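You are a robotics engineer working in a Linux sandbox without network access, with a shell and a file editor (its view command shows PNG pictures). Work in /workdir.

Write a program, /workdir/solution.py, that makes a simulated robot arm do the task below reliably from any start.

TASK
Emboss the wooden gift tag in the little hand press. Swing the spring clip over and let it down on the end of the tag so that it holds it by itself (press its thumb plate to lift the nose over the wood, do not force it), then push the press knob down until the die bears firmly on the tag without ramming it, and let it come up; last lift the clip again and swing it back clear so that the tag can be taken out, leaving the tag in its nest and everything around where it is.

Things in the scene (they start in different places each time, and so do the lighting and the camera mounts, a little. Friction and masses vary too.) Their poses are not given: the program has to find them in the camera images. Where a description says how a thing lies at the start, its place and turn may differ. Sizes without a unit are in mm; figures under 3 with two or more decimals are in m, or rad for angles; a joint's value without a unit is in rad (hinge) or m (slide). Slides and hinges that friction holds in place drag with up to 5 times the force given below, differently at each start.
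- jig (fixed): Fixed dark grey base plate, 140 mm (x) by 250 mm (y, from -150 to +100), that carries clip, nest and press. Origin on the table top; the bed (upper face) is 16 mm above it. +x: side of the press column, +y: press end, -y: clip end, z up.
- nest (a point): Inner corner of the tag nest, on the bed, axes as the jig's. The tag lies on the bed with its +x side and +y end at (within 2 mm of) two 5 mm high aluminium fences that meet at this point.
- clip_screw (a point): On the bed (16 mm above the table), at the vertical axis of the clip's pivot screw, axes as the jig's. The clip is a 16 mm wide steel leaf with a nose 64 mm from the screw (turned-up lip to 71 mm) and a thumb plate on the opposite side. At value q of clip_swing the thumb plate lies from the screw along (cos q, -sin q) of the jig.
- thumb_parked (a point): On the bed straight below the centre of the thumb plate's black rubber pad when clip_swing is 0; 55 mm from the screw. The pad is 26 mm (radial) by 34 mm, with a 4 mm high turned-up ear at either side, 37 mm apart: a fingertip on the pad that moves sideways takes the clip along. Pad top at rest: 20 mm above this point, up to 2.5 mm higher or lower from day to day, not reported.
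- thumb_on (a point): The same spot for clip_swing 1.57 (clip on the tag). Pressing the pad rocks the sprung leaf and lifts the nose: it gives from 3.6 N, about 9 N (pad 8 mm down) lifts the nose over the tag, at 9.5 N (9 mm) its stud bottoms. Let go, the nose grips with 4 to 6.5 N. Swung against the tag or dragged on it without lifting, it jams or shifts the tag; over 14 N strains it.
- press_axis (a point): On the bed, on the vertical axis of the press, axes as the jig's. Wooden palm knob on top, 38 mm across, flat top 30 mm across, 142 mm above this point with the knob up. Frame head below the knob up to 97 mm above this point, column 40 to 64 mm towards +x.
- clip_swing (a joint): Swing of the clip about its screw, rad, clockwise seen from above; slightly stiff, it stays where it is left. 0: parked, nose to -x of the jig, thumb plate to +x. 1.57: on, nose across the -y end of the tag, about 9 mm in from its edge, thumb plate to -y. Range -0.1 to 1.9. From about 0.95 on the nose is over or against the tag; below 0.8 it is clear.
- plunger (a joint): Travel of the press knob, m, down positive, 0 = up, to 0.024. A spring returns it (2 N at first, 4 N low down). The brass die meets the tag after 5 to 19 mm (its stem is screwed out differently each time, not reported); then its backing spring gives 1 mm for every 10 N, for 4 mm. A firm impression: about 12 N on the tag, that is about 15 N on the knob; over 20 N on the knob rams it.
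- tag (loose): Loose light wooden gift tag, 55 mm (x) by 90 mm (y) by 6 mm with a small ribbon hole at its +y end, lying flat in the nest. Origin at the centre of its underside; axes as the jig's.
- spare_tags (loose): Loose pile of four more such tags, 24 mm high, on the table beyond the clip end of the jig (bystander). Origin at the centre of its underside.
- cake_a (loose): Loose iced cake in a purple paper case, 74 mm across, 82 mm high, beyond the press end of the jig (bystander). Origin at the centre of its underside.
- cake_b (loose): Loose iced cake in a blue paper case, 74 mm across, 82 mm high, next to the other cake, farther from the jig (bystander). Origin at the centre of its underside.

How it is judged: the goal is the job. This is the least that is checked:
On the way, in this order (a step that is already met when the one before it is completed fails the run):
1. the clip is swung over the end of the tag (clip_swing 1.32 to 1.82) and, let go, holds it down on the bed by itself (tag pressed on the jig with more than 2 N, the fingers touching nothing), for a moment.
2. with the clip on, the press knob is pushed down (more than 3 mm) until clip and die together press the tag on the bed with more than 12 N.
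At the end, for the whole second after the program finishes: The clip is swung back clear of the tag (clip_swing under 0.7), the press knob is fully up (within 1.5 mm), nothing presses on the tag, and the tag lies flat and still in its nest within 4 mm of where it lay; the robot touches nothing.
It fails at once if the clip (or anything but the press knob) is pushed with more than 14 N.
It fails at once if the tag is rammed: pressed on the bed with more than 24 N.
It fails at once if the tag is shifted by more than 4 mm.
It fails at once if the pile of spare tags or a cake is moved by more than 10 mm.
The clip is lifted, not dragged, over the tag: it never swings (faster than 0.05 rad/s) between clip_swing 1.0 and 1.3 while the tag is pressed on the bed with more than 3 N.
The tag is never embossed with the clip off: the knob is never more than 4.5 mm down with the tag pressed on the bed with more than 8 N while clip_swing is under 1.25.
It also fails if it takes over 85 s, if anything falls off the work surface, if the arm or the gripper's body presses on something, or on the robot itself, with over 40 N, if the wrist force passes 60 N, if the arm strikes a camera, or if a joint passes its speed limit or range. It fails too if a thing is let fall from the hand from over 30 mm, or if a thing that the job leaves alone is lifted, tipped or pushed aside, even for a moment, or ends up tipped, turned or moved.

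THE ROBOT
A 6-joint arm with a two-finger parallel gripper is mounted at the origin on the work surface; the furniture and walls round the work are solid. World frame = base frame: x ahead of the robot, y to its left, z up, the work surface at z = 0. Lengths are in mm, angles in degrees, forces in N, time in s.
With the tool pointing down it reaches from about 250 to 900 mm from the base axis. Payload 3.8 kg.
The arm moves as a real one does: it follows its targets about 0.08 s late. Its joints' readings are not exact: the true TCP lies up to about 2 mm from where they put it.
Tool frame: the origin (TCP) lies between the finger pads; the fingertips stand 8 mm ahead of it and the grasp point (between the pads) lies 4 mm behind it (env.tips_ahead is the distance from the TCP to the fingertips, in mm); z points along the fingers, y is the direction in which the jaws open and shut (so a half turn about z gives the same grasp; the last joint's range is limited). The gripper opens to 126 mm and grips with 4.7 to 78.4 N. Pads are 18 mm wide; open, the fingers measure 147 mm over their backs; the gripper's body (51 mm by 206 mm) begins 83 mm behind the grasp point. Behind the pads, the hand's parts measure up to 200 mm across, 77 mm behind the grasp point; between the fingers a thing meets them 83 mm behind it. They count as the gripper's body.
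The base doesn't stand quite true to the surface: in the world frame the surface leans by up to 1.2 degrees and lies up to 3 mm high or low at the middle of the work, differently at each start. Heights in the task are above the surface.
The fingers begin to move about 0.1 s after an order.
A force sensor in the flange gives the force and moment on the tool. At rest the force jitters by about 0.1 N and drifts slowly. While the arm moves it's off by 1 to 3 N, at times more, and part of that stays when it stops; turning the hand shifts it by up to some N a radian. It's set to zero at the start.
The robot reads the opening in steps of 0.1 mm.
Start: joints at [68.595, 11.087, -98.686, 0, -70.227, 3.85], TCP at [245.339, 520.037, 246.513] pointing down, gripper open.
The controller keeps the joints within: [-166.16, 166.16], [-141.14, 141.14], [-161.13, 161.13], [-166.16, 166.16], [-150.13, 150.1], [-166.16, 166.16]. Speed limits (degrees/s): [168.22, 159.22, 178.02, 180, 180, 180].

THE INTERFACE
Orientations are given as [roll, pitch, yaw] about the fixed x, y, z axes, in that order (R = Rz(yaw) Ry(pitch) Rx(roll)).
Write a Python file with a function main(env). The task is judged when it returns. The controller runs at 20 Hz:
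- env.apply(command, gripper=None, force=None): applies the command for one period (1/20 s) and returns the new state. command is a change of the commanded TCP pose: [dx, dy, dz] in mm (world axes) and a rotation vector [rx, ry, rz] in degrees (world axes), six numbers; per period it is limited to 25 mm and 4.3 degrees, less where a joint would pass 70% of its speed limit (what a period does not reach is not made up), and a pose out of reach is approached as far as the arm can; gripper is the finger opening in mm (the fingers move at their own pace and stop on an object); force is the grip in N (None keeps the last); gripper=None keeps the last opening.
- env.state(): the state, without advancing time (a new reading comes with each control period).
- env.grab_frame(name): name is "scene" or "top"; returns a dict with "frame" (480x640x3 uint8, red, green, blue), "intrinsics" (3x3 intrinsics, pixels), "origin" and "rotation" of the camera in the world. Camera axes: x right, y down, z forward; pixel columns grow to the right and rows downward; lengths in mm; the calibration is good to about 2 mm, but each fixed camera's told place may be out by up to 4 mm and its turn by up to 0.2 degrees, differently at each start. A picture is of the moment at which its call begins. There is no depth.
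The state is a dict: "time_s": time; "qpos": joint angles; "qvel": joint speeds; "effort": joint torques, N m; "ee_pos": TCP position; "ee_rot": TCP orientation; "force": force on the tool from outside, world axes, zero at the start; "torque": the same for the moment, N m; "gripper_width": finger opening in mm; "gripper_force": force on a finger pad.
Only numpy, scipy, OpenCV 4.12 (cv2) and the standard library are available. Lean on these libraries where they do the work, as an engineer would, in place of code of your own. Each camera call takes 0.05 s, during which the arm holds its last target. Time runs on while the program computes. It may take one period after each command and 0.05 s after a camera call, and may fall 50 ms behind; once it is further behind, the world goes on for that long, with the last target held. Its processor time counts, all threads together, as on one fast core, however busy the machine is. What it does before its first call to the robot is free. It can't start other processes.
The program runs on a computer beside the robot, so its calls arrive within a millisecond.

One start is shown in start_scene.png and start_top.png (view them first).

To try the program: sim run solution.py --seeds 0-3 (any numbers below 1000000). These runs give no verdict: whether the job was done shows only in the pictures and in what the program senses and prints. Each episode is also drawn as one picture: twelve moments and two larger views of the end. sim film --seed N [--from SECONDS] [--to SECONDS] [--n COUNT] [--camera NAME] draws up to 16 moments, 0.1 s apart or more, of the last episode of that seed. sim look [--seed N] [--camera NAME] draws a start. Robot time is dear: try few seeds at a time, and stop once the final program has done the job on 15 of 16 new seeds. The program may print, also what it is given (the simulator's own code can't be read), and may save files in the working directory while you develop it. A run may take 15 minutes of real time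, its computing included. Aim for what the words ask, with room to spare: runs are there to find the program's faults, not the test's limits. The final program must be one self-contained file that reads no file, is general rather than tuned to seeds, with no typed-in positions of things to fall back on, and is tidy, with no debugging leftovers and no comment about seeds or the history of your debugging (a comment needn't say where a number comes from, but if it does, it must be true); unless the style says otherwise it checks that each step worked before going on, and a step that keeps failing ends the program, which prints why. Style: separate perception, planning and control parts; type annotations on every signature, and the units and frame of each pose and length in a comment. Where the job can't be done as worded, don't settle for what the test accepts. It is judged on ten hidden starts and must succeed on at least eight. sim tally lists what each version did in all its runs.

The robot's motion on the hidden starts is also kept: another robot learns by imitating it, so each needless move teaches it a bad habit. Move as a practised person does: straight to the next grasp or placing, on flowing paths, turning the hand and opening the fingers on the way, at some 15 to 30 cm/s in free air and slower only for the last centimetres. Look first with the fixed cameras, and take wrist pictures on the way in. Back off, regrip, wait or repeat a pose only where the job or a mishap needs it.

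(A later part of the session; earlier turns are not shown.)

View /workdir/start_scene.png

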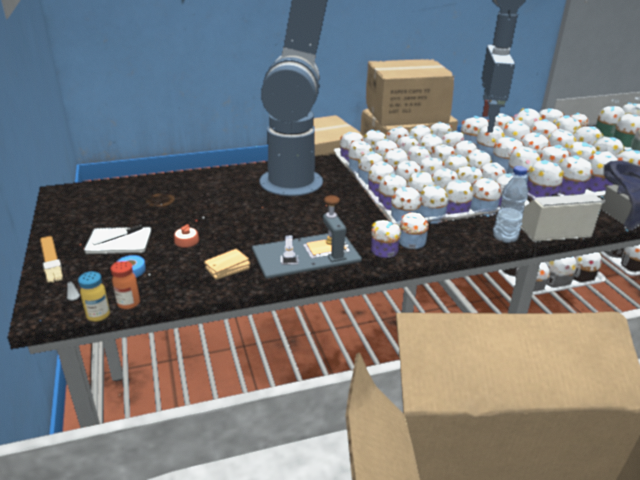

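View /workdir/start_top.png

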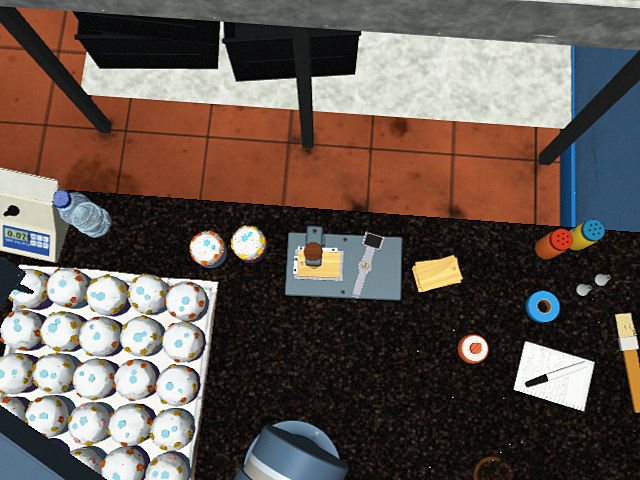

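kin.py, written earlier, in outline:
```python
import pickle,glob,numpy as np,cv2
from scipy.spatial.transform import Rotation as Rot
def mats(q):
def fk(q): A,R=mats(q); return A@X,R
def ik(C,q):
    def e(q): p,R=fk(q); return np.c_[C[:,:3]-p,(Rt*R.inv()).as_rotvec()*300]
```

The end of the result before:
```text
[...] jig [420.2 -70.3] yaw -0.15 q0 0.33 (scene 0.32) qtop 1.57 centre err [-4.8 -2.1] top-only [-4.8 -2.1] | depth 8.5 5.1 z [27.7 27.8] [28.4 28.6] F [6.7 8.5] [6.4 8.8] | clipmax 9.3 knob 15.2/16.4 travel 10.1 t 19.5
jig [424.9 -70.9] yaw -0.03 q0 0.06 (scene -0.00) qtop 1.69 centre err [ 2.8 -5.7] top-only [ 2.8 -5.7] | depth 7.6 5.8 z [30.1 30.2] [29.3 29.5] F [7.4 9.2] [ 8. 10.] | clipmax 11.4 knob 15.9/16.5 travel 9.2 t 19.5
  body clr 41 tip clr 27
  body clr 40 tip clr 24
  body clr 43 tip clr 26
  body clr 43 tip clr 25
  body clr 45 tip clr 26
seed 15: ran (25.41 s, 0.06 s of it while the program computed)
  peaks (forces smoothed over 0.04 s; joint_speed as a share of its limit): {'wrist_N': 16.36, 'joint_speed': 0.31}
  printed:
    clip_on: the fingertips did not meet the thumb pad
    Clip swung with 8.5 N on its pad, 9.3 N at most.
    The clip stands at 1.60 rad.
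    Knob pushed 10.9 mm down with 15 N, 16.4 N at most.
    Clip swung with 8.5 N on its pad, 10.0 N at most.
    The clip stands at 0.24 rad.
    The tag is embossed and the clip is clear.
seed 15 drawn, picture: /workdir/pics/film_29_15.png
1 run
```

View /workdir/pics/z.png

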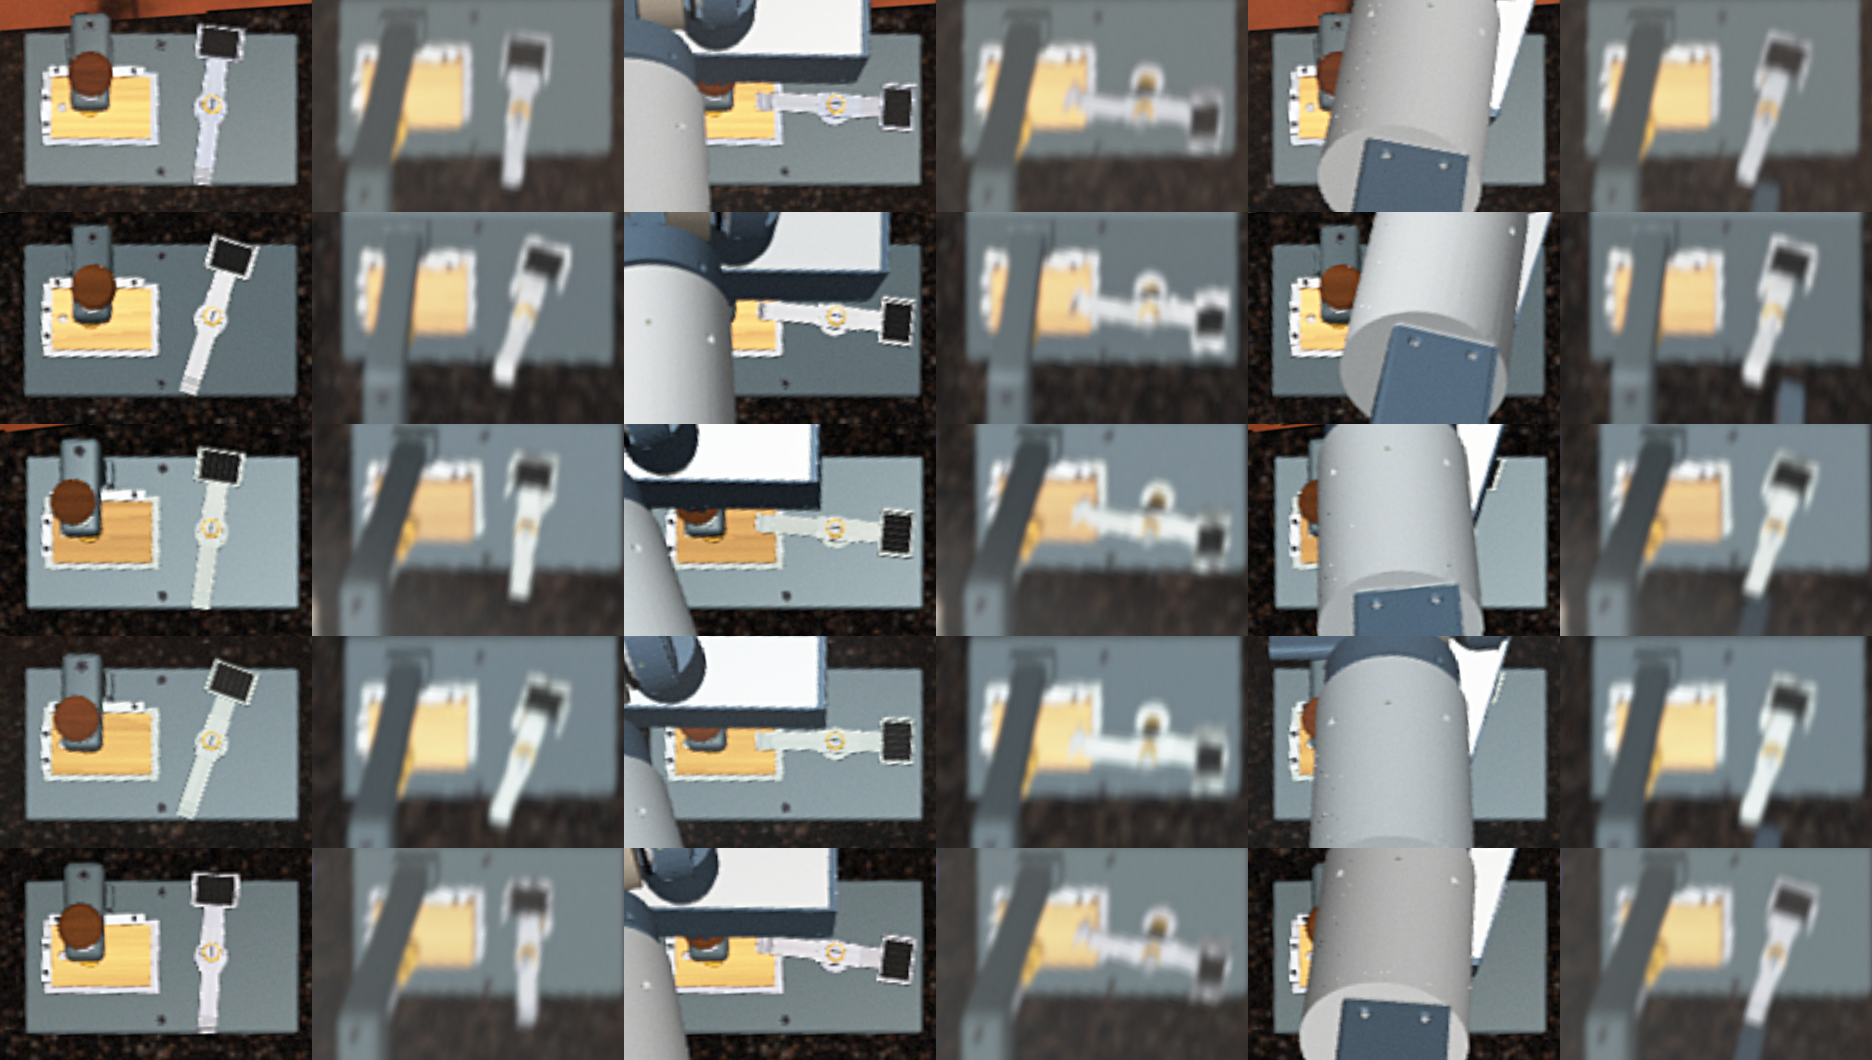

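```bash
cd /workdir; cat > kb.py <<'E'
from kin import *
import sys
for n in sys.argv[1:]:
    L=pickle.load(open(sorted(glob.glob('data/r_*'))[int(n)],'rb'))[0]; k=[i for i,l in enumerate(L) if l['tag']=='_bear_on_tag']
    np.set_printoptions(precision=2)
    for l in L[k[0]-3:k[-1]+6]: print(l['tag'][:6],np.array([l['pose'][2],l['tips'][2],l['push']]),l['side'][:2],l['dir'][:3],l['bias'][:3],l['effort'][:3],(np.degrees(l['goal'])-l['qpos'])[:3])
    print()
E
python3 kb.py -6 -5
```

```text
land [159.25 160.34  -0.4 ] [ 0.03 -0.01] [0. 0. 0.] [14.76 27.55  9.89] [15.87  1.9  32.11] [0.   0.17 0.05]
land [158.5  159.62   1.49] [-0.29  0.12] [0. 0. 0.] [15.06 28.02 10.1 ] [15.9   1.98 32.07] [-0.    0.17  0.04]
land [158.12 158.92   1.82] [-1.36  0.29] [0. 0. 0.] [15.23 28.58 10.27] [15.9   0.03 31.65] [0.   0.12 0.03]
_bear_ [157.65 158.29   1.88] [-1.37  0.44] [0. 1. 1.] [15.   29.04 10.4 ] [10.25 -1.11 31.67] [-0.    0.1   0.03]
_bear_ [157.2  157.8    1.93] [-0.78  0.52] [0. 1. 1.] [14.03 29.26 10.48] [ 1.61  0.2  31.63] [-0.    0.1   0.03]
_bear_ [156.75 157.38   1.91] [-0.42  0.58] [0. 1. 1.] [13.   29.26 10.46] [-2.23  1.45 31.44] [-0.    0.11  0.03]
_bear_ [156.3  157.02   2.4 ] [-0.49  0.64] [0. 1. 1.] [11.98 29.17 10.46] [-4.11  2.42 31.35] [-0.    0.12  0.04]
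_bear_ [155.85 156.62   2.16] [-0.48  0.73] [0. 1. 1.] [10.79 29.01 10.38] [-5.6   3.09 31.31] [-0.    0.13  0.04]
_bear_ [155.4  156.2    2.42] [-0.32  0.79] [0. 1. 1.] [ 9.4  28.86 10.36] [-7.03  3.17 31.27] [-0.    0.13  0.04]
_bear_ [154.95 155.73   2.29] [-0.18  0.84] [0. 1. 1.] [ 7.8  28.86 10.31] [-8.25  2.83 31.14] [-0.    0.13  0.04]
_bear_ [154.5  155.22   2.37] [-0.13  0.94] [0. 1. 1.] [ 6.06 28.95 10.25] [-9.16  2.26 31.02] [-0.    0.12  0.04]
_bear_ [154.05 154.71   2.48] [-0.05  0.99] [0. 1. 1.] [ 4.27 29.13 10.2 ] [-9.68  1.73 30.93] [-0.    0.12  0.04]
_bear_ [153.6  154.22   2.36] [0.03 1.06] [0. 1. 1.] [ 2.49 29.35 10.13] [-9.77  1.5  30.86] [-0.    0.11  0.04]
_bear_ [153.15 153.76   3.15] [-0.01  1.08] [0. 1. 1.] [ 0.83 29.53 10.09] [-9.5   1.5  30.84] [-0.    0.11  0.04]
_bear_ [152.7  153.32   2.7 ] [-0.05  1.16] [0. 1. 1.] [-0.71 29.69 10.  ] [-8.94  1.77 30.8 ] [-0.    0.11  0.04]
_bear_ [152.25 152.89   2.45] [-0.   1.2] [0. 1. 1.] [-2.1  29.74  9.93] [-8.15  2.   30.81] [-0.    0.12  0.04]
_bear_ [151.8  152.47   2.61] [-0.03  1.23] [0. 1. 1.] [-3.24 29.8   9.88] [-7.12  2.1  30.86] [-0.    0.12  0.04]
_bear_ [151.35 152.02   2.72] [-0.29  1.33] [0. 1. 1.] [-4.17 29.88  9.8 ] [-5.95  2.14 30.88] [-0.    0.12  0.04]
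_bear_ [150.9  151.59   2.99] [-0.48  1.34] [0. 1. 1.] [-4.86 29.88  9.76] [-4.72  2.06 30.93] [-0.    0.12  0.04]
_bear_ [150.45 151.14   2.99] [-0.47  1.44] [0. 1. 1.] [-5.31 29.88  9.72] [-3.43  1.95 30.96] [-0.    0.12  0.04]
_bear_ [150.   150.67   3.04] [-0.55  1.51] [0. 1. 1.] [-5.55 29.97  9.7 ] [-2.17  1.82 30.95] [-0.    0.12  0.04]
_bear_ [149.55 150.2    3.04] [-0.55  1.58] [0. 1. 1.] [-5.53 30.05  9.68] [-0.95  1.66 30.95] [-0.    0.12  0.04]
_bear_ [149.1  149.75   2.72] [-0.68  1.68] [0. 1. 1.] [-5.37 30.08  9.67] [ 0.15  1.55 30.95] [-0.    0.12  0.04]
_bear_ [148.65 149.3    2.96] [-0.81  1.73] [0. 1. 1.] [-5.01 30.16  9.67] [ 1.13  1.5  31.01] [-0.    0.12  0.04]
_bear_ [148.2  148.86   3.63] [-1.04  1.75] [0. 1. 1.] [-4.51 30.19  9.67] [ 1.95  1.55 31.05] [-0.    0.12  0.04]
_bear_ [147.75 148.41   3.64] [-1.09  1.79] [0. 1. 1.] [-3.9  30.23  9.66] [ 2.59  1.68 31.03] [-0.    0.12  0.05]
_bear_ [147.3  147.95   3.71] [-0.99  1.83] [0. 1. 1.] [-3.29 30.24  9.67] [ 3.06  1.7  31.02] [-0.    0.12  0.05]
_bear_ [146.85 147.5    3.26] [-0.88  1.87] [0. 1. 1.] [-2.56 30.28  9.7 ] [ 3.39  1.62 30.99] [-0.    0.12  0.05]
_bear_ [146.4  147.05   3.13] [-0.93  2.  ] [0. 1. 1.] [-1.83 30.3   9.72] [ 3.57  1.46 30.96] [-0.    0.12  0.05]
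_bear_ [145.95 146.6    3.14] [-1.08  1.99] [0. 1. 1.] [-1.16 30.31  9.73] [ 3.56  1.34 30.99] [-0.    0.12  0.05]
_bear_ [145.5  146.14   3.74] [-1.26  2.07] [0. 1. 1.] [-0.49 30.38  9.72] [ 3.45  1.33 31.03] [-0.    0.12  0.05]
_bear_ [145.05 145.71   4.12] [-1.37  2.11] [0. 1. 1.] [ 0.08 30.38  9.76] [ 3.25  1.39 31.03] [-0.    0.12  0.05]
_bear_ [144.6  145.25   3.79] [-1.3   2.19] [0. 1. 1.] [ 0.65 30.41  9.78] [ 2.97  1.45 30.96] [-0.    0.12  0.05]
_bear_ [144.15 144.8    3.87] [-1.12  2.23] [0. 1. 1.] [ 1.1  30.39  9.79] [ 2.62  1.39 30.9 ] [0.   0.12 0.05]
_bear_ [143.7  144.34   4.11] [-1.1   2.32] [0. 1. 1.] [ 1.47 30.43  9.8 ] [ 2.2   1.31 30.83] [0.   0.12 0.05]
_bear_ [143.25 143.93   6.98] [-2.27  2.79] [0. 1. 1.] [ 1.7  30.47  9.84] [ 1.78  1.7  30.48] [0.   0.12 0.04]
_bear_ [143.17 143.61  13.98] [-5.46  3.68] [0. 1. 1.] [ 1.94 30.48  9.92] [ 1.46  0.7  29.53] [0.   0.07 0.02]
_bear_ [143.16 143.55  20.94] [-9.01  4.23] [0. 1. 1.] [ 2.11 30.77 10.07] [ 1.2   3.02 27.56] [ 0.    0.04 -0.01]
_bear_ [143.16 143.57  20.2 ] [-9.31  4.16] [0. 1. 1.] [ 2.24 30.77 10.2 ] [ 0.97  5.27 27.06] [ 0.    0.03 -0.02]
_bear_ [143.16 143.55  20.6 ] [-9.22  4.18] [0. 1. 1.] [ 2.33 30.55 10.13] [ 0.8   5.84 26.32] [ 0.    0.03 -0.02]
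_bear_ [143.16 143.56  20.35] [-9.24  4.11] [0. 1. 1.] [ 2.41 30.25 10.1 ] [ 0.67  5.91 25.91] [ 0.    0.03 -0.02]
_bear_ [143.16 143.56  20.2 ] [-9.23  4.14] [0. 1. 1.] [ 2.48 30.04 10.08] [ 0.58  6.09 25.75] [ 0.    0.03 -0.02]
_bear_ [143.16 143.56  20.47] [-9.24  4.14] [0. 1. 1.] [ 2.52 29.82 10.07] [ 0.5   6.33 25.7 ] [ 0.    0.03 -0.02]
let_up [143.36 143.56  20.21] [-9.23  4.16] [ 0. -1. -1.] [ 2.57 29.04 10.1 ] [  0.69 -11.49  20.38] [ 0.01 -0.01 -0.04]
let_up [143.76 143.56  20.57] [-9.2   4.15] [ 0. -1. -1.] [ 2.7  27.27  9.92] [  1.12 -41.86  10.93] [ 0.01 -0.09 -0.07]
let_up [144.36 143.58  17.54] [-8.41  3.96] [ 0. -1. -1.] [ 2.76 26.88  9.78] [  1.49 -55.56   6.  ] [ 0.02 -0.19 -0.11]
let_up [145.16 143.71   8.33] [0.27 2.91] [ 0. -1. -1.] [ 2.84 27.49  9.96] [  1.85 -58.29   7.01] [ 0.02 -0.27 -0.11]
let_up [146.16 144.16   4.46] [4.51 1.09] [ 0. -1. -1.] [ 2.86 28.32  9.87] [  2.12 -58.54   6.82] [ 0.03 -0.32 -0.09]

land [155.5  156.62   0.05] [0.07 0.01] [0. 0. 0.] [16.13 28.34 10.09] [16.32  4.66 31.57] [-0.    0.19  0.05]
land [154.75 155.9    2.19] [-0.72  0.04] [0. 0. 0.] [16.18 28.58 10.1 ] [16.3   5.11 31.12] [-0.    0.19  0.04]
land [154.38 155.21   1.94] [-1.16 -0.01] [0. 0. 0.] [16.21 28.73 10.15] [16.29  2.46 30.9 ] [-0.    0.13  0.03]
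_bear_ [153.93 154.57   1.61] [-0.9 -0.1] [0. 1. 1.] [15.78 29.07 10.23] [10.32  1.   30.81] [-0.    0.11  0.03]
_bear_ [153.48 154.08   1.61] [-0.45 -0.2 ] [0. 1. 1.] [14.66 29.15 10.22] [ 1.27  2.35 30.76] [-0.    0.1   0.03]
_bear_ [153.03 153.68   2.14] [-0.27 -0.23] [0. 1. 1.] [13.49 28.99 10.14] [-2.62  3.75 30.68] [0.   0.11 0.03]
_bear_ [152.58 153.32   2.16] [-0.3  -0.33] [0. 1. 1.] [12.35 28.74 10.06] [-4.44  4.97 30.61] [-0.    0.13  0.04]
_bear_ [152.13 152.94   2.02] [-0.23 -0.37] [0. 1. 1.] [11.08 28.48  9.98] [-5.85  5.75 30.6 ] [0.   0.14 0.04]
_bear_ [151.68 152.51   1.97] [-0.11 -0.41] [0. 1. 1.] [ 9.63 28.26  9.91] [-7.22  5.76 30.55] [-0.    0.14  0.04]
_bear_ [151.23 152.04   2.77] [-0.01 -0.45] [0. 1. 1.] [ 7.96 28.18  9.83] [-8.4   5.28 30.41] [0.   0.14 0.04]
_bear_ [150.78 151.55   2.71] [ 0.05 -0.5 ] [0. 1. 1.] [ 6.13 28.2   9.78] [-9.27  4.69 30.22] [0.   0.13 0.04]
_bear_ [150.33 151.04   2.66] [ 0.24 -0.58] [0. 1. 1.] [ 4.34 28.33  9.72] [-9.71  4.18 30.05] [-0.    0.12  0.03]
_bear_ [149.88 150.53   2.85] [ 0.45 -0.64] [0. 1. 1.] [ 2.54 28.57  9.62] [-9.75  3.87 29.92] [-0.    0.12  0.03]
_bear_ [149.43 150.08   2.61] [ 0.54 -0.71] [0. 1. 1.] [ 0.83 28.69  9.54] [-9.47  3.86 29.8 ] [-0.    0.11  0.03]
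_bear_ [148.98 149.64   3.15] [ 0.54 -0.79] [0. 1. 1.] [-0.76 28.84  9.45] [-8.86  4.09 29.75] [0.   0.12 0.03]
_bear_ [148.53 149.22   3.17] [ 0.52 -0.81] [0. 1. 1.] [-2.12 28.89  9.35] [-7.96  4.44 29.72] [0.   0.12 0.03]
_bear_ [148.08 148.8    2.85] [ 0.55 -0.86] [0. 1. 1.] [-3.3  28.9   9.27] [-6.86  4.68 29.68] [0.   0.13 0.03]
_bear_ [147.63 148.37   3.11] [ 0.62 -0.9 ] [0. 1. 1.] [-4.19 28.86  9.16] [-5.63  4.69 29.65] [-0.    0.13  0.04]
_bear_ [147.18 147.93   3.23] [ 0.61 -0.96] [0. 1. 1.] [-4.85 28.9   9.08] [-4.32  4.6  29.6 ] [-0.    0.13  0.03]
_bear_ [146.73 147.46   3.26] [ 0.55 -0.99] [0. 1. 1.] [-5.29 28.99  9.  ] [-3.01  4.44 29.54] [0.   0.13 0.03]
_bear_ [146.28 146.99   3.2 ] [ 0.59 -1.02] [0. 1. 1.] [-5.47 29.09  8.92] [-1.7   4.2  29.51] [0.   0.12 0.03]
_bear_ [145.83 146.53   2.79] [ 0.59 -1.11] [0. 1. 1.] [-5.42 29.2   8.84] [-0.47  4.04 29.46] [-0.    0.12  0.03]
_bear_ [145.38 146.09   3.33] [ 0.51 -1.12] [0. 1. 1.] [-5.21 29.29  8.79] [ 0.63  3.96 29.48] [0.   0.12 0.03]
_bear_ [144.93 145.65   3.15] [ 0.38 -1.14] [0. 1. 1.] [-4.83 29.38  8.73] [ 1.61  4.04 29.46] [0.   0.12 0.03]
_bear_ [144.48 145.22   3.08] [ 0.28 -1.23] [0. 1. 1.] [-4.3  29.42  8.69] [ 2.45  4.13 29.47] [0.   0.12 0.03]
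_bear_ [144.03 144.78   2.92] [ 0.32 -1.27] [0. 1. 1.] [-3.65 29.43  8.64] [ 3.1   4.15 29.5 ] [-0.    0.13  0.03]
_bear_ [143.58 144.34   3.02] [ 0.25 -1.32] [0. 1. 1.] [-2.98 29.43  8.6 ] [ 3.56  4.13 29.5 ] [0.   0.13 0.03]
_bear_ [143.13 143.91   3.31] [ 0.11 -1.32] [0. 1. 1.] [-2.22 29.43  8.59] [ 3.85  4.09 29.49] [-0.    0.13  0.03]
_bear_ [142.68 143.46   2.42] [ 0.02 -1.36] [0. 1. 1.] [-1.5  29.49  8.57] [ 3.98  4.05 29.46] [0.   0.13 0.03]
_bear_ [142.23 143.     2.98] [ 0.07 -1.41] [0. 1. 1.] [-0.77 29.49  8.53] [ 3.93  3.85 29.5 ] [0.   0.13 0.03]
_bear_ [141.78 142.55   3.13] [-0.05 -1.45] [0. 1. 1.] [-0.15 29.54  8.51] [ 3.76  3.78 29.49] [0.   0.13 0.03]
_bear_ [141.33 142.12   3.67] [-0.13 -1.5 ] [0. 1. 1.] [ 0.46 29.58  8.53] [ 3.49  3.81 29.45] [0.   0.13 0.03]
_bear_ [140.88 141.67   3.59] [-0.1  -1.52] [0. 1. 1.] [ 1.02 29.59  8.54] [ 3.14  3.83 29.4 ] [0.   0.13 0.03]
_bear_ [140.43 141.25   5.33] [-0.56 -1.64] [0. 1. 1.] [ 1.45 29.6   8.58] [ 2.68  3.98 29.18] [0.   0.13 0.02]
_bear_ [139.98 140.87   8.42] [-2.4  -1.56] [0. 1. 1.] [ 1.76 29.61  8.57] [ 2.13  5.09 28.4 ] [0.   0.13 0.02]
_bear_ [139.91 140.52  12.15] [-4.22 -1.38] [0. 1. 1.] [ 2.   29.7   8.69] [ 1.7   3.83 27.56] [ 0.    0.08 -0.  ]
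_bear_ [139.86 140.31  21.71] [-7.87 -0.84] [0. 1. 1.] [ 2.24 29.92  8.77] [ 1.37  4.19 26.16] [-0.    0.04 -0.02]
_bear_ [139.86 140.29  24.4 ] [-10.45  -0.49] [0. 1. 1.] [ 2.36 30.07  8.85] [ 1.09  7.33 25.36] [ 0.    0.02 -0.03]
_bear_ [139.86 140.3   24.46] [-10.47  -0.51] [0. 1. 1.] [ 2.48 29.77  8.85] [ 0.88  7.66 25.1 ] [ 0.    0.02 -0.04]
_bear_ [139.86 140.3   24.26] [-10.45  -0.55] [0. 1. 1.] [ 2.59 29.39  8.8 ] [ 0.75  7.51 24.77] [ 0.    0.02 -0.03]
_bear_ [139.86 140.3   24.3 ] [-10.48  -0.51] [0. 1. 1.] [ 2.66 29.08  8.78] [ 0.63  7.74 24.64] [ 0.    0.02 -0.03]
_bear_ [139.86 140.29  24.41] [-10.44  -0.5 ] [0. 1. 1.] [ 2.73 28.94  8.78] [ 0.53  8.09 24.61] [ 0.    0.02 -0.04]
let_up [140.06 140.29  24.19] [-10.46  -0.52] [ 0. -1. -1.] [ 2.78 28.13  8.79] [ 0.33 -9.98 19.26] [-0.   -0.03 -0.06]
let_up [140.46 140.29  24.26] [-10.49  -0.52] [ 0. -1. -1.] [ 2.82 26.33  8.63] [  0.02 -41.15   9.72] [-0.   -0.11 -0.09]
let_up [141.06 140.34  19.19] [-9.12 -0.82] [ 0. -1. -1.] [ 2.83 26.2   8.5 ] [ -0.27 -53.28   4.78] [-0.01 -0.21 -0.13]
let_up [141.86 140.55  11.51] [-1.03 -1.79] [ 0. -1. -1.] [ 2.82 26.79  8.69] [ -0.56 -55.52   5.87] [-0.01 -0.29 -0.13]
let_up [142.86 141.07   6.71] [ 5.56 -2.41] [ 0. -1. -1.] [ 2.79 27.62  8.62] [ -0.72 -54.85   5.41] [-0.01 -0.34 -0.12]
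```

```bash
cd /workdir; cat > kb2.py <<'E'
from kin import *
np.set_printoptions(precision=2)
for f in sorted(glob.glob('data/r_*'))[-11:]:
    D=pickle.load(open(f,'rb')); L=D[0]; k=[i for i,l in enumerate(L) if l['tag'] in('_bear_on_tag','emboss')]
    g=lambda n:np.array([L[i][n] for i in range(k[0],k[-1]+6)]); T=g('tips'); F=g('push'); i=np.argmax(F>6); s=np.r_[i-3:i+6,len(F)-6:len(F)]
    print(D[1][:2],'travel %.1f'%(T[0,2]-T[i,2]),L[k[0]+i]['ee_rot']); print(' dz',(T[i-3,2]-T[s,2])); print(' F ',F[s]); print(' dx',T[s,0]-T[i-3,0]); print(' Fx',g('force')[s,0]-g('force')[i-3,0]); print(' Sx',g('side')[s,0]); print(' w',g('gripper_width')[s[[0,8]]],g('gripper_force')[s[[0,8]]])
E
python3 kb2.py; sim film --seed 11 --from 11.5 --to 14 --n 4
```

```text
[ 459.53 -105.03] travel 9.1 [179.51   2.33  -6.76]
 dz [0.   0.46 0.88 1.25 1.57 1.86 2.01 2.03 2.02 2.02 2.03 2.02 1.98 1.62 0.95]
 F  [ 2.81  2.6   4.27  7.59 11.1  12.94 14.23 14.8  14.49 14.62 14.4  14.26 13.92 10.3   4.24]
 dx [ 0.    0.01  0.03  0.08  0.14  0.14  0.12  0.12  0.13  0.13  0.13  0.14  0.11  0.   -0.12]
 Fx [ 0.   -0.34 -0.92 -3.22 -5.16 -4.92 -4.93 -5.01 -5.01 -4.79 -4.91 -4.82 -3.91  0.28  3.7 ]
 Sx [ 1.62  1.46  1.06 -1.09 -3.29 -3.79 -3.36 -3.37 -3.32 -3.27 -3.24 -3.26 -2.42  1.92  5.34]
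 w [0.5 0.5] [1.39 7.22]
[ 441.76 -249.31] travel 16.5 [-179.31    2.98   -0.01]
 dz [0.   0.47 0.92 1.31 1.63 1.91 2.08 2.13 2.13 2.22 2.22 2.23 2.23 2.   1.53]
 F  [ 3.88  3.77  4.04  7.23 10.04 12.2  13.56 13.75 13.82 14.36 14.17 14.38 14.28 12.    7.6 ]
 dx [ 0.    0.    0.03  0.07  0.17  0.19  0.18  0.18  0.19  0.08  0.09  0.08  0.09  0.09 -0.02]
 Fx [ 0.   -0.04  0.11 -0.97 -2.77 -3.62 -2.92 -2.65 -3.54  0.63  0.68  0.53  0.57  0.19  2.86]
 Sx [ 2.    2.12  2.1   1.15 -0.83 -1.64 -1.13 -0.9  -1.82  2.42  2.42  2.44  2.44  1.85  4.73]
 w [0.5 0.5] [1.8  6.95]
[472.36 -28.66] travel 13.0 [179.54   2.05   1.66]
 dz [0.   0.46 0.91 1.31 1.67 1.93 2.08 2.12 2.1  2.26 2.26 2.26 2.22 1.84 1.27]
 F  [ 3.62  3.71  3.86  6.79  9.96 12.33 13.77 13.92 13.96 14.51 14.57 14.2  13.6  10.24  5.3 ]
 dx [ 0.   -0.    0.    0.04  0.07  0.09  0.07  0.07  0.09 -0.1  -0.1  -0.1  -0.11 -0.11 -0.22]
 Fx [ 0.    0.37 -0.09 -0.95 -2.82 -3.62 -3.18 -2.99 -2.97  4.39  4.41  4.4   4.73  4.83  7.18]
 Sx [-1.89 -1.85 -1.81 -3.   -5.22 -6.16 -5.75 -5.62 -5.6   2.33  2.29  2.32  2.38  2.58  5.3 ]
 w [0.5 0.5] [1.63 6.84]
[ 402.91 -129.37] travel 11.0 [179.18   3.05 -13.2 ]
 dz [0.   0.46 0.87 1.25 1.61 1.9  2.07 2.09 2.09 2.08 2.14 2.21 2.09 1.61 0.96]
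 F  [ 3.19  2.74  4.92  8.32 11.07 13.44 15.25 15.18 15.46 15.28 15.74 16.36 15.36 10.79  4.69]
 dx [ 0.   -0.    0.04  0.09  0.13  0.14  0.13  0.12  0.12  0.12  0.08  0.   -0.02 -0.04 -0.17]
 Fx [ 0.    0.51 -0.12 -1.87 -3.99 -3.94 -3.21 -3.14 -3.23 -2.85 -1.06  1.52  1.77  2.3   4.39]
 Sx [-0.41 -0.36 -0.91 -2.84 -4.7  -4.96 -4.43 -4.34 -4.36 -4.4  -2.55  0.38  0.91  1.5   4.2 ]
 w [0.5 0.5] [1.59 7.76]
[ 431.38 -144.91] travel 5.3 [179.93   2.03  -2.09]
 dz [0.   0.45 0.89 1.25 1.58 1.86 2.02 2.08 2.08 2.19 2.19 2.2  2.14 1.79 1.23]
 F  [ 2.28  2.61  3.55  6.69  9.6  12.1  13.19 14.09 14.12 14.75 14.8  14.68 13.69 10.74  5.55]
 dx [ 0.    0.02  0.03  0.09  0.14  0.16  0.14  0.13  0.14  0.04  0.04  0.04  0.04  0.02 -0.11]
 Fx [ 0.   -0.15 -0.61 -1.57 -3.7  -4.51 -4.05 -3.87 -3.7   0.02  0.12  0.08  0.04  1.03  3.68]
 Sx [ 0.01  0.11 -0.04 -1.69 -3.64 -4.33 -3.75 -3.56 -3.57  0.68  0.69  0.71  0.74  1.2   4.54]
 w [0.5 0.5] [1.21 7.01]
[ 466.68 -166.22] travel 14.4 [179.88   2.27  -5.62]
 dz [0.   0.45 0.91 1.31 1.64 1.69 1.68 1.7  1.69 1.69 1.69 1.69 1.67 1.54 1.09]
 F  [ 3.79  3.87  4.11  6.98 13.98 20.94 20.2  20.6  20.35 20.47 20.21 20.57 17.54  8.33  4.46]
 dx [ 0.    0.    0.01  0.04  0.08  0.16  0.17  0.16  0.16  0.17  0.16  0.16  0.15 -0.02 -0.32]
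 Fx [ 0.   -0.18  0.35 -0.94 -4.37 -7.67 -7.93 -7.81 -7.86 -7.63 -7.86 -7.7  -6.93  0.95  5.41]
 Sx [-1.3  -1.12 -1.1  -2.27 -5.46 -9.01 -9.31 -9.22 -9.24 -9.24 -9.23 -9.2  -8.41  0.27  4.51]
 w [0.5 0.5] [ 1.68 10.  ]
[ 423.83 -198.26] travel 13.7 [179.94   3.19  -7.7 ]
 dz [0.   0.45 0.87 1.24 1.59 1.8  1.83 1.82 1.82 1.82 1.83 1.83 1.77 1.57 1.05]
 F  [ 3.67  3.59  5.33  8.42 12.15 21.71 24.4  24.46 24.26 24.41 24.19 24.26 19.19 11.51  6.71]
 dx [ 0.    0.02  0.05  0.1   0.15  0.19  0.24  0.26  0.25  0.25  0.24  0.24  0.24  0.07 -0.16]
 Fx [ 0.   -0.23 -1.15 -2.31 -4.06 -7.46 -9.85 -9.67 -9.77 -9.75 -9.8  -9.65 -8.7  -1.17  4.8 ]
 Sx [ -0.13  -0.1   -0.56  -2.4   -4.22  -7.87 -10.45 -10.47 -10.45 -10.44 -10.46 -10.49  -9.12  -1.03   5.56]
 w [0.5 0.5] [ 1.68 12.13]
[444.87 -17.49] travel 8.8 [179.26   1.86  -5.19]
 dz [0.   0.45 0.89 1.25 1.58 1.85 2.01 2.07 2.07 2.07 2.07 2.07 2.05 1.69 1.16]
 F  [ 3.5   4.05  4.58  7.75 11.12 13.52 14.83 15.31 15.06 15.44 15.44 15.15 14.5  11.3   6.3 ]
 dx [0.   0.02 0.04 0.11 0.17 0.18 0.18 0.16 0.16 0.16 0.16 0.17 0.16 0.15 0.01]
 Fx [ 0.   -0.33 -0.33 -1.99 -4.   -4.45 -3.81 -3.47 -3.81 -3.74 -3.57 -3.45 -3.76 -3.19  1.19]
 Sx [ 1.4   1.52  1.35 -0.2  -2.05 -2.72 -2.26 -2.08 -2.11 -2.1  -2.09 -2.08 -2.   -1.97  2.83]
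 w [0.5 0.5] [1.38 7.35]
[420.24 -70.3 ] travel 8.0 [179.23   2.28  -8.66]
 dz [0.   0.46 0.92 1.29 1.64 1.93 2.09 2.16 2.16 2.16 2.15 2.16 2.1  1.73 1.16]
 F  [ 2.57  2.56  4.1   7.48 10.32 13.35 14.47 14.96 15.05 15.19 14.86 14.86 14.14 10.53  5.76]
 dx [ 0.    0.01  0.01  0.06  0.11  0.13  0.13  0.11  0.09  0.11  0.11  0.11  0.1   0.09 -0.06]
 Fx [ 0.   -0.12 -0.14 -2.15 -3.59 -4.21 -3.69 -3.66 -3.76 -3.67 -3.41 -3.4  -3.94 -2.83  3.17]
 Sx [-1.1  -1.18 -1.59 -3.65 -5.82 -6.38 -5.9  -5.69 -5.7  -5.68 -5.65 -5.67 -5.69 -4.51  1.54]
 w [0.5 0.5] [1.45 7.82]
[424.94 -70.94] travel 7.0 [179.5    2.29  -1.9 ]
 dz [0.   0.45 0.86 1.21 1.58 1.88 2.04 2.09 2.09 2.09 2.1  2.09 2.04 1.64 1.09]
 F  [ 2.63  2.3   4.73  8.15 11.12 13.85 15.42 15.92 15.74 15.79 15.74 15.77 14.57 10.74  6.54]
 dx [0.   0.   0.04 0.12 0.16 0.19 0.19 0.18 0.18 0.18 0.17 0.17 0.17 0.17 0.  ]
 Fx [ 0.    0.29 -0.54 -2.63 -4.4  -4.65 -4.36 -4.18 -4.01 -3.96 -4.2  -4.08 -3.93 -2.89  1.63]
 Sx [ 0.73  0.72  0.09 -2.03 -3.9  -4.2  -3.8  -3.64 -3.65 -3.69 -3.59 -3.63 -3.69 -3.13  2.25]
 w [0.5 0.5] [1.31 7.96]
[456.32 -44.93] travel 8.3 [179.35   1.86  -7.24]
 dz [0.   0.46 0.87 1.24 1.57 1.86 2.02 2.08 2.09 2.08 2.08 2.08 2.05 1.71 1.18]
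 F  [ 2.83  3.03  4.82  7.79 10.71 13.16 14.74 15.29 15.33 15.31 15.25 15.05 14.43 11.15  6.44]
 dx [ 0.    0.    0.04  0.1   0.16  0.16  0.15  0.14  0.15  0.15  0.15  0.14  0.15  0.13 -0.03]
 Fx [ 0.   -0.47 -0.72 -2.38 -4.24 -4.82 -4.7  -4.53 -4.71 -4.54 -4.71 -4.67 -4.63 -3.79  1.14]
 Sx [-0.28 -0.27 -1.05 -3.05 -4.77 -5.2  -4.8  -4.64 -4.62 -4.62 -4.62 -4.61 -4.5  -4.18  0.96]
 w [0.5 0.5] [1.37 7.69]
picture: /workdir/pics/part_0_11.png
```

```bash
cd /workdir; cat > part_e5.py <<'E'
def main(env):
    np.set_printoptions(precision=2,suppress=True,linewidth=200)
    job=Job(env, find_jig(View.grab(env, "top"), View.grab(env, "scene"))); a=job.arm
    job.clip_on()
    for off in ([0,0],[6,-3]):
        job._go_to(np.append(job.jig.knob+[*off,11],a.pose[3]))
        t=land(a,130,'k'); 
        while a.tips[2]>t-12.5: press_step(a,-9,np.eye(3))
        R=[]
        while a.push<18.5:
            press_step(a,-1.5,np.eye(3)); R.append([t-a.tips[2],a.push,*a.side_force[:2],a.state['gripper_force'],*a.tips[:2],*a.state['ee_rot'][:2]])
        for i in range(25):
            press_step(a,1.5,np.eye(3)); R.append([t-a.tips[2],a.push,*a.side_force[:2],a.state['gripper_force'],*a.tips[:2],*a.state['ee_rot'][:2]])
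        R=np.array(R); print(R[max(0,np.argmax(R[:,1]>5)-3):]); let_up(a,t+5,np.eye(3))
E
cat part_head.py part_perc.py part_plan.py part_arm.py part_task.py part_e5.py > exp5.py; sim run exp5.py --seeds 11
```

View /workdir/pics/part_0_11.png

```text
seed 11: ran (24.67 s, 0.07 s of it while the program computed)
  peaks (forces smoothed over 0.04 s; joint_speed as a share of its limit): {'wrist_N': 21.08, 'joint_speed': 0.24}
  printed:
    Clip swung with 9.5 N on its pad, 11.4 N at most.
    The clip stands at 1.60 rad.
    [[ 14.61   3.55   0.21  -1.61   1.69 440.09 -89.64 179.94   3.09]
     [ 14.63   3.76   0.17  -1.57   1.7  440.08 -89.64 179.94   3.09]
     [ 14.81   3.81   1.23  -1.72   1.85 440.06 -89.63 179.94   3.11]
     [ 14.99   5.03   0.27  -1.71   2.57 440.09 -89.64 179.94   3.13]
     [ 15.09   6.22  -1.9   -1.51   3.05 440.17 -89.65 179.94   3.15]
     [ 15.22   7.16  -1.99  -1.56   3.57 440.16 -89.65 179.94   3.17]
     [ 15.27   7.54  -1.73  -1.63   3.85 440.17 -89.67 179.94   3.17]
     [ 15.31   7.85  -1.63  -1.66   3.98 440.15 -89.65 179.94   3.18]
     [ 15.34   8.21  -1.52  -1.65   4.09 440.15 -89.65 179.94   3.18]
     [ 15.38   8.5   -1.35  -1.71   4.3  440.15 -89.65 179.94   3.19]
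     [ 15.45   8.94  -1.03  -1.76   4.6  440.14 -89.66 179.94   3.19]
     [ 15.54  10.26  -0.67  -1.77   4.97 440.12 -89.65 179.94   3.21]
     [ 15.62  10.98  -0.3   -1.83   5.36 440.13 -89.64 179.94   3.21]
     [ 15.71  11.72   0.07  -1.9    5.74 440.12 -89.66 179.94   3.22]
     [ 15.8   12.3    0.44  -1.94   6.1  440.11 -89.66 179.94   3.23]
     [ 15.83  12.57  -1.39  -1.72   6.18 440.14 -89.65 179.94   3.24]
     [ 15.85  13.89  -2.96  -1.52   6.85 440.18 -89.67 179.94   3.25]
     [ 15.89  16.59  -3.91  -1.41   8.26 440.19 -89.68 179.93   3.26]
     [ 15.9   18.09  -4.9   -1.26   8.92 440.23 -89.68 179.93   3.26]
     [ 15.92  19.31  -5.58  -1.14   9.6  440.24 -89.67 179.93   3.26]
     [ 15.93  20.27  -5.75  -1.16   9.93 440.23 -89.68 179.93   3.27]
     [ 15.93  19.96  -5.82  -1.11   9.94 440.24 -89.68 179.93   3.27]
     [ 15.92  20.33  -5.8   -1.12   9.95 440.24 -89.67 179.93   3.26]
     [ 15.93  19.99  -5.81  -1.11   9.96 440.24 -89.68 179.93   3.26]
     [ 15.91  20.17  -5.79  -1.11   9.96 440.24 -89.67 179.93   3.26]
     [ 15.91  18.02  -2.6   -1.52   8.82 440.18 -89.66 179.93   3.25]
     [ 15.83  12.75   1.47  -2.07   6.19 440.08 -89.65 179.94   3.24]
     [ 15.72  11.84   3.11  -2.22   5.62 440.03 -89.65 179.94   3.22]
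     [ 15.59  10.44   3.14  -2.2    5.09 440.03 -89.65 179.94   3.2 ]
     [ 15.52  10.31   3.12  -2.22   4.74 440.03 -89.64 179.94   3.19]
     [ 15.49   9.76   3.3   -2.19   4.55 440.01 -89.64 179.94   3.19]
     [ 15.46   9.38   3.37  -2.22   4.4  440.   -89.65 179.94   3.19]
     [ 15.41   8.8    3.31  -2.16   4.2  440.   -89.65 179.94   3.18]
     [ 15.36   8.56   3.21  -2.14   3.95 440.01 -89.64 179.94   3.17]
     [ 15.29   7.76   3.1   -2.13   3.65 440.   -89.64 179.94   3.16]
     [ 15.22   7.14   3.03  -2.09   3.35 440.   -89.65 179.94   3.16]
     [ 15.15   6.58   2.94  -2.08   3.05 440.   -89.63 179.94   3.15]
     [ 15.07   6.17   2.68  -2.04   2.75 440.01 -89.64 179.94   3.14]
     [ 15.01   5.49   2.54  -1.97   2.47 440.02 -89.63 179.94   3.13]
     [ 14.94   4.81   2.64  -0.76   2.21 440.01 -89.68 179.94   3.12]
     [ 14.87   4.03   3.79   1.9    1.92 439.82 -89.85 179.94   3.11]
     [ 14.82   3.48   3.43   0.88   1.69 439.24 -90.05 179.94   3.11]
     [ 14.71   3.     3.2    0.82   1.66 438.59 -90.2  179.94   3.1 ]
     [ 14.22   4.03   0.33   2.48   1.69 438.61 -90.28 179.95   3.05]
     [ 14.24   3.22   1.02   2.37   1.64 438.56 -90.29 179.95   3.05]]
    [[ 14.61   3.48  -0.05  -1.35   1.7  446.24 -92.66 179.94   4.3 ]
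     [ 14.62   3.29   0.01  -1.35   1.7  446.24 -92.66 179.94   4.3 ]
     [ 14.76   4.21   0.55  -1.49   2.15 446.21 -92.67 179.94   4.32]
     [ 14.94   5.98  -0.08  -1.46   2.89 446.24 -92.67 179.94   4.34]
     [ 15.04   7.06  -2.22  -1.24   3.37 446.33 -92.68 179.94   4.35]
     [ 15.18   7.89  -2.32  -1.29   3.94 446.33 -92.69 179.94   4.37]
     [ 15.27   8.83  -2.02  -1.37   4.31 446.31 -92.69 179.94   4.38]
     [ 15.31   9.03  -1.86  -1.38   4.49 446.31 -92.68 179.94   4.39]
     [ 15.33   9.45  -1.76  -1.38   4.61 446.32 -92.69 179.94   4.39]
     [ 15.38   9.83  -1.63  -1.41   4.8  446.31 -92.69 179.94   4.39]
     [ 15.45  10.36  -1.34  -1.45   5.07 446.29 -92.67 179.94   4.4 ]
     [ 15.53  10.98  -1.03  -1.51   5.42 446.3  -92.69 179.93   4.41]
     [ 15.62  11.93  -0.7   -1.56   5.8  446.28 -92.69 179.94   4.42]
     [ 15.69  13.54  -0.6   -1.55   6.59 446.28 -92.68 179.93   4.43]
     [ 15.71  14.73  -1.91  -1.43   7.15 446.3  -92.7  179.93   4.44]
     [ 15.72  15.    -3.85  -1.15   7.33 446.35 -92.7  179.93   4.44]
     [ 15.75  17.86  -4.71  -1.08   8.68 446.37 -92.7  179.93   4.45]
     [ 15.77  19.1   -5.59  -0.92   9.51 446.39 -92.71 179.93   4.45]
     [ 15.79  20.5   -6.14  -0.78  10.17 446.39 -92.7  179.93   4.46]
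     [ 15.79  20.7   -6.15  -0.85  10.17 446.39 -92.71 179.93   4.46]
     [ 15.79  20.72  -6.16  -0.82  10.17 446.4  -92.7  179.93   4.46]
     [ 15.79  20.7   -6.13  -0.83  10.16 446.4  -92.71 179.93   4.45]
     [ 15.79  20.7   -6.08  -0.84  10.17 446.39 -92.71 179.93   4.46]
     [ 15.78  19.08  -3.4   -1.2    9.43 446.33 -92.71 179.93   4.45]
     [ 15.71  13.3    0.8   -1.78   6.5  446.22 -92.69 179.93   4.43]
     [ 15.59  11.35   3.08  -1.97   5.55 446.16 -92.68 179.93   4.41]
     [ 15.48  10.4    3.43  -2.01   5.07 446.14 -92.67 179.94   4.4 ]
     [ 15.4    9.48   3.27  -1.98   4.74 446.14 -92.66 179.94   4.39]
     [ 15.37   9.15   3.27  -1.98   4.58 446.14 -92.67 179.94   4.38]
     [ 15.34   9.01   3.29  -1.97   4.42 446.14 -92.67 179.94   4.38]
     [ 15.28   8.56   3.14  -1.93   4.19 446.14 -92.66 179.94   4.37]
     [ 15.22   7.79   3.08  -1.94   3.9  446.15 -92.67 179.94   4.37]
     [ 15.15   7.3    3.12  -1.91   3.59 446.14 -92.67 179.94   4.36]
     [ 15.06   6.35   3.04  -1.9    3.26 446.15 -92.66 179.94   4.35]
     [ 15.     5.87   2.9   -1.9    2.93 446.13 -92.66 179.94   4.34]
     [ 14.91   5.52   2.71  -1.86   2.63 446.15 -92.67 179.94   4.33]
     [ 14.85   4.75   2.49  -1.81   2.35 446.15 -92.66 179.94   4.32]
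     [ 14.8    4.1    3.19  -1.83   2.09 446.1  -92.65 179.94   4.31]
     [ 14.71   2.96   3.48  -0.71   1.72 445.77 -92.6  179.94   4.31]
     [ 14.61   3.38   3.44  -0.48   1.69 445.17 -92.53 179.94   4.3 ]
     [ 14.46   3.24   3.33  -0.43   1.68 444.65 -92.46 179.94   4.29]
     [ 14.42   3.06   3.34  -0.4    1.67 444.63 -92.46 179.94   4.29]
     [ 14.4    3.31   3.12  -0.4    1.68 444.64 -92.46 179.94   4.28]]
seed 11 drawn, picture: /workdir/pics/film_30_11.png
1 run
```

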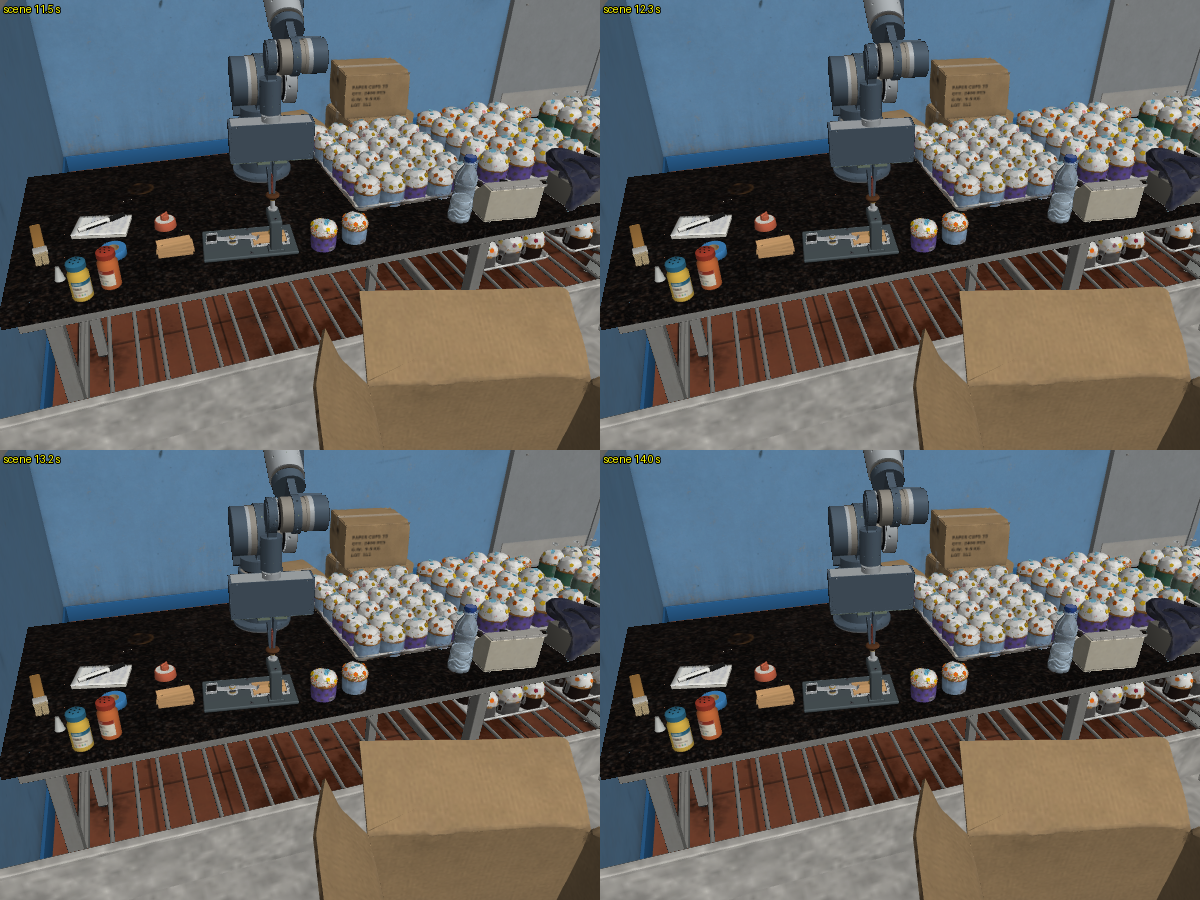

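```bash
cd /workdir; cat > kb3.py <<'E'
from kin import *
np.set_printoptions(precision=1,linewidth=250)
for f in sorted(glob.glob('data/r_*'))[-11:]:
    D=pickle.load(open(f,'rb')); L=D[0]; k=[i for i,l in enumerate(L) if l['tag'] in('_bear_on_tag','emboss')]
    g=lambda n:np.array([L[i][n] for i in range(k[0]-8,k[-1]+1)]); T=g('tips'); F=g('push'); G=g('gripper_force'); i=np.argmax(G>.3)
    print(D[1][:2],'touch z %.1f end %.1f travel %.1f'%((T[i,2]+T[i-1,2])/2,T[-1,2],(T[i,2]+T[i-1,2])/2-T[-1,2]),F[3:14],G[3:14])
E
python3 kb3.py
```

```text
[ 459.5 -105. ] touch z 161.6 end 150.1 travel 11.4 [ 0.  -0.1  0.1  1.5  1.6  1.6  1.9  1.8  2.   2.4  2.4] [0.  0.  0.  1.  0.9 1.  1.  1.  1.  1.  1.1]
[ 441.8 -249.3] touch z 155.9 end 136.8 travel 19.0 [ 0.1 -0.1  0.   1.6  2.2  2.   2.   2.2  2.3  2.4  2.9] [0.  0.  0.  0.8 0.9 1.  1.  1.  1.  1.1 1.1]
[472.4 -28.7] touch z 161.2 end 145.5 travel 15.6 [-0.  -0.4  0.2  2.1  2.1  1.9  2.   2.4  2.4  2.3  2.2] [0.  0.  0.  0.9 1.  1.  1.  1.  1.1 1.1 1.1]
[ 402.9 -129.4] touch z 161.9 end 146.9 travel 15.1 [-0.6  1.2  1.   2.   1.7  2.   1.8  1.6  2.   2.2  2.4] [0.  0.9 0.9 1.  1.  1.  1.1 1.1 1.1 1.1 1.2]
[ 431.4 -144.9] touch z 158.1 end 150.2 travel 7.9 [-0.3 -0.   0.2  2.3  2.4  2.   2.1  2.5  2.5  2.   1.8] [0.  0.  0.  0.9 0.9 1.  1.  1.  1.1 1.1 1.1]
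[ 466.7 -166.2] touch z 160.0 end 143.6 travel 16.4 [ 0.3  0.  -0.4  1.5  1.8  1.9  1.9  1.9  2.4  2.2  2.4] [0.  0.  0.  1.  0.9 1.  1.  1.  1.  1.  1.1]
[ 423.8 -198.3] touch z 156.3 end 140.3 travel 16.0 [0.1 0.6 0.1 2.2 1.9 1.6 1.6 2.1 2.2 2.  2. ] [0.  0.  0.  0.9 1.  1.  1.  1.  1.1 1.1 1.1]
[444.9 -17.5] touch z 159.3 end 147.9 travel 11.3 [0.2 0.3 0.7 1.4 2.  2.5 2.5 2.6 2.5 2.5 2.9] [0.  0.  0.  0.6 0.9 1.  1.  1.  1.  1.  1.1]
[420.2 -70.3] touch z 159.3 end 146.9 travel 12.4 [1.6 1.2 1.  1.4 1.6 1.9 1.9 1.8 2.  1.7 2. ] [0.9 1.  1.  1.  1.1 1.1 1.1 1.1 1.2 1.2 1.2]
[424.9 -70.9] touch z 157.8 end 148.2 travel 9.6 [0.6 0.4 0.1 2.  1.9 2.1 1.8 2.1 2.4 2.3 2.4] [0.  0.  0.  0.9 1.  1.  1.  1.  1.1 1.1 1.1]
[456.3 -44.9] touch z 157.8 end 146.9 travel 10.9 [ 0.2  0.  -0.3  1.7  1.6  2.1  1.9  2.5  2.5  2.4  2.4] [0.  0.  0.  0.9 1.  1.  1.  1.  1.  1.1 1.1]
```

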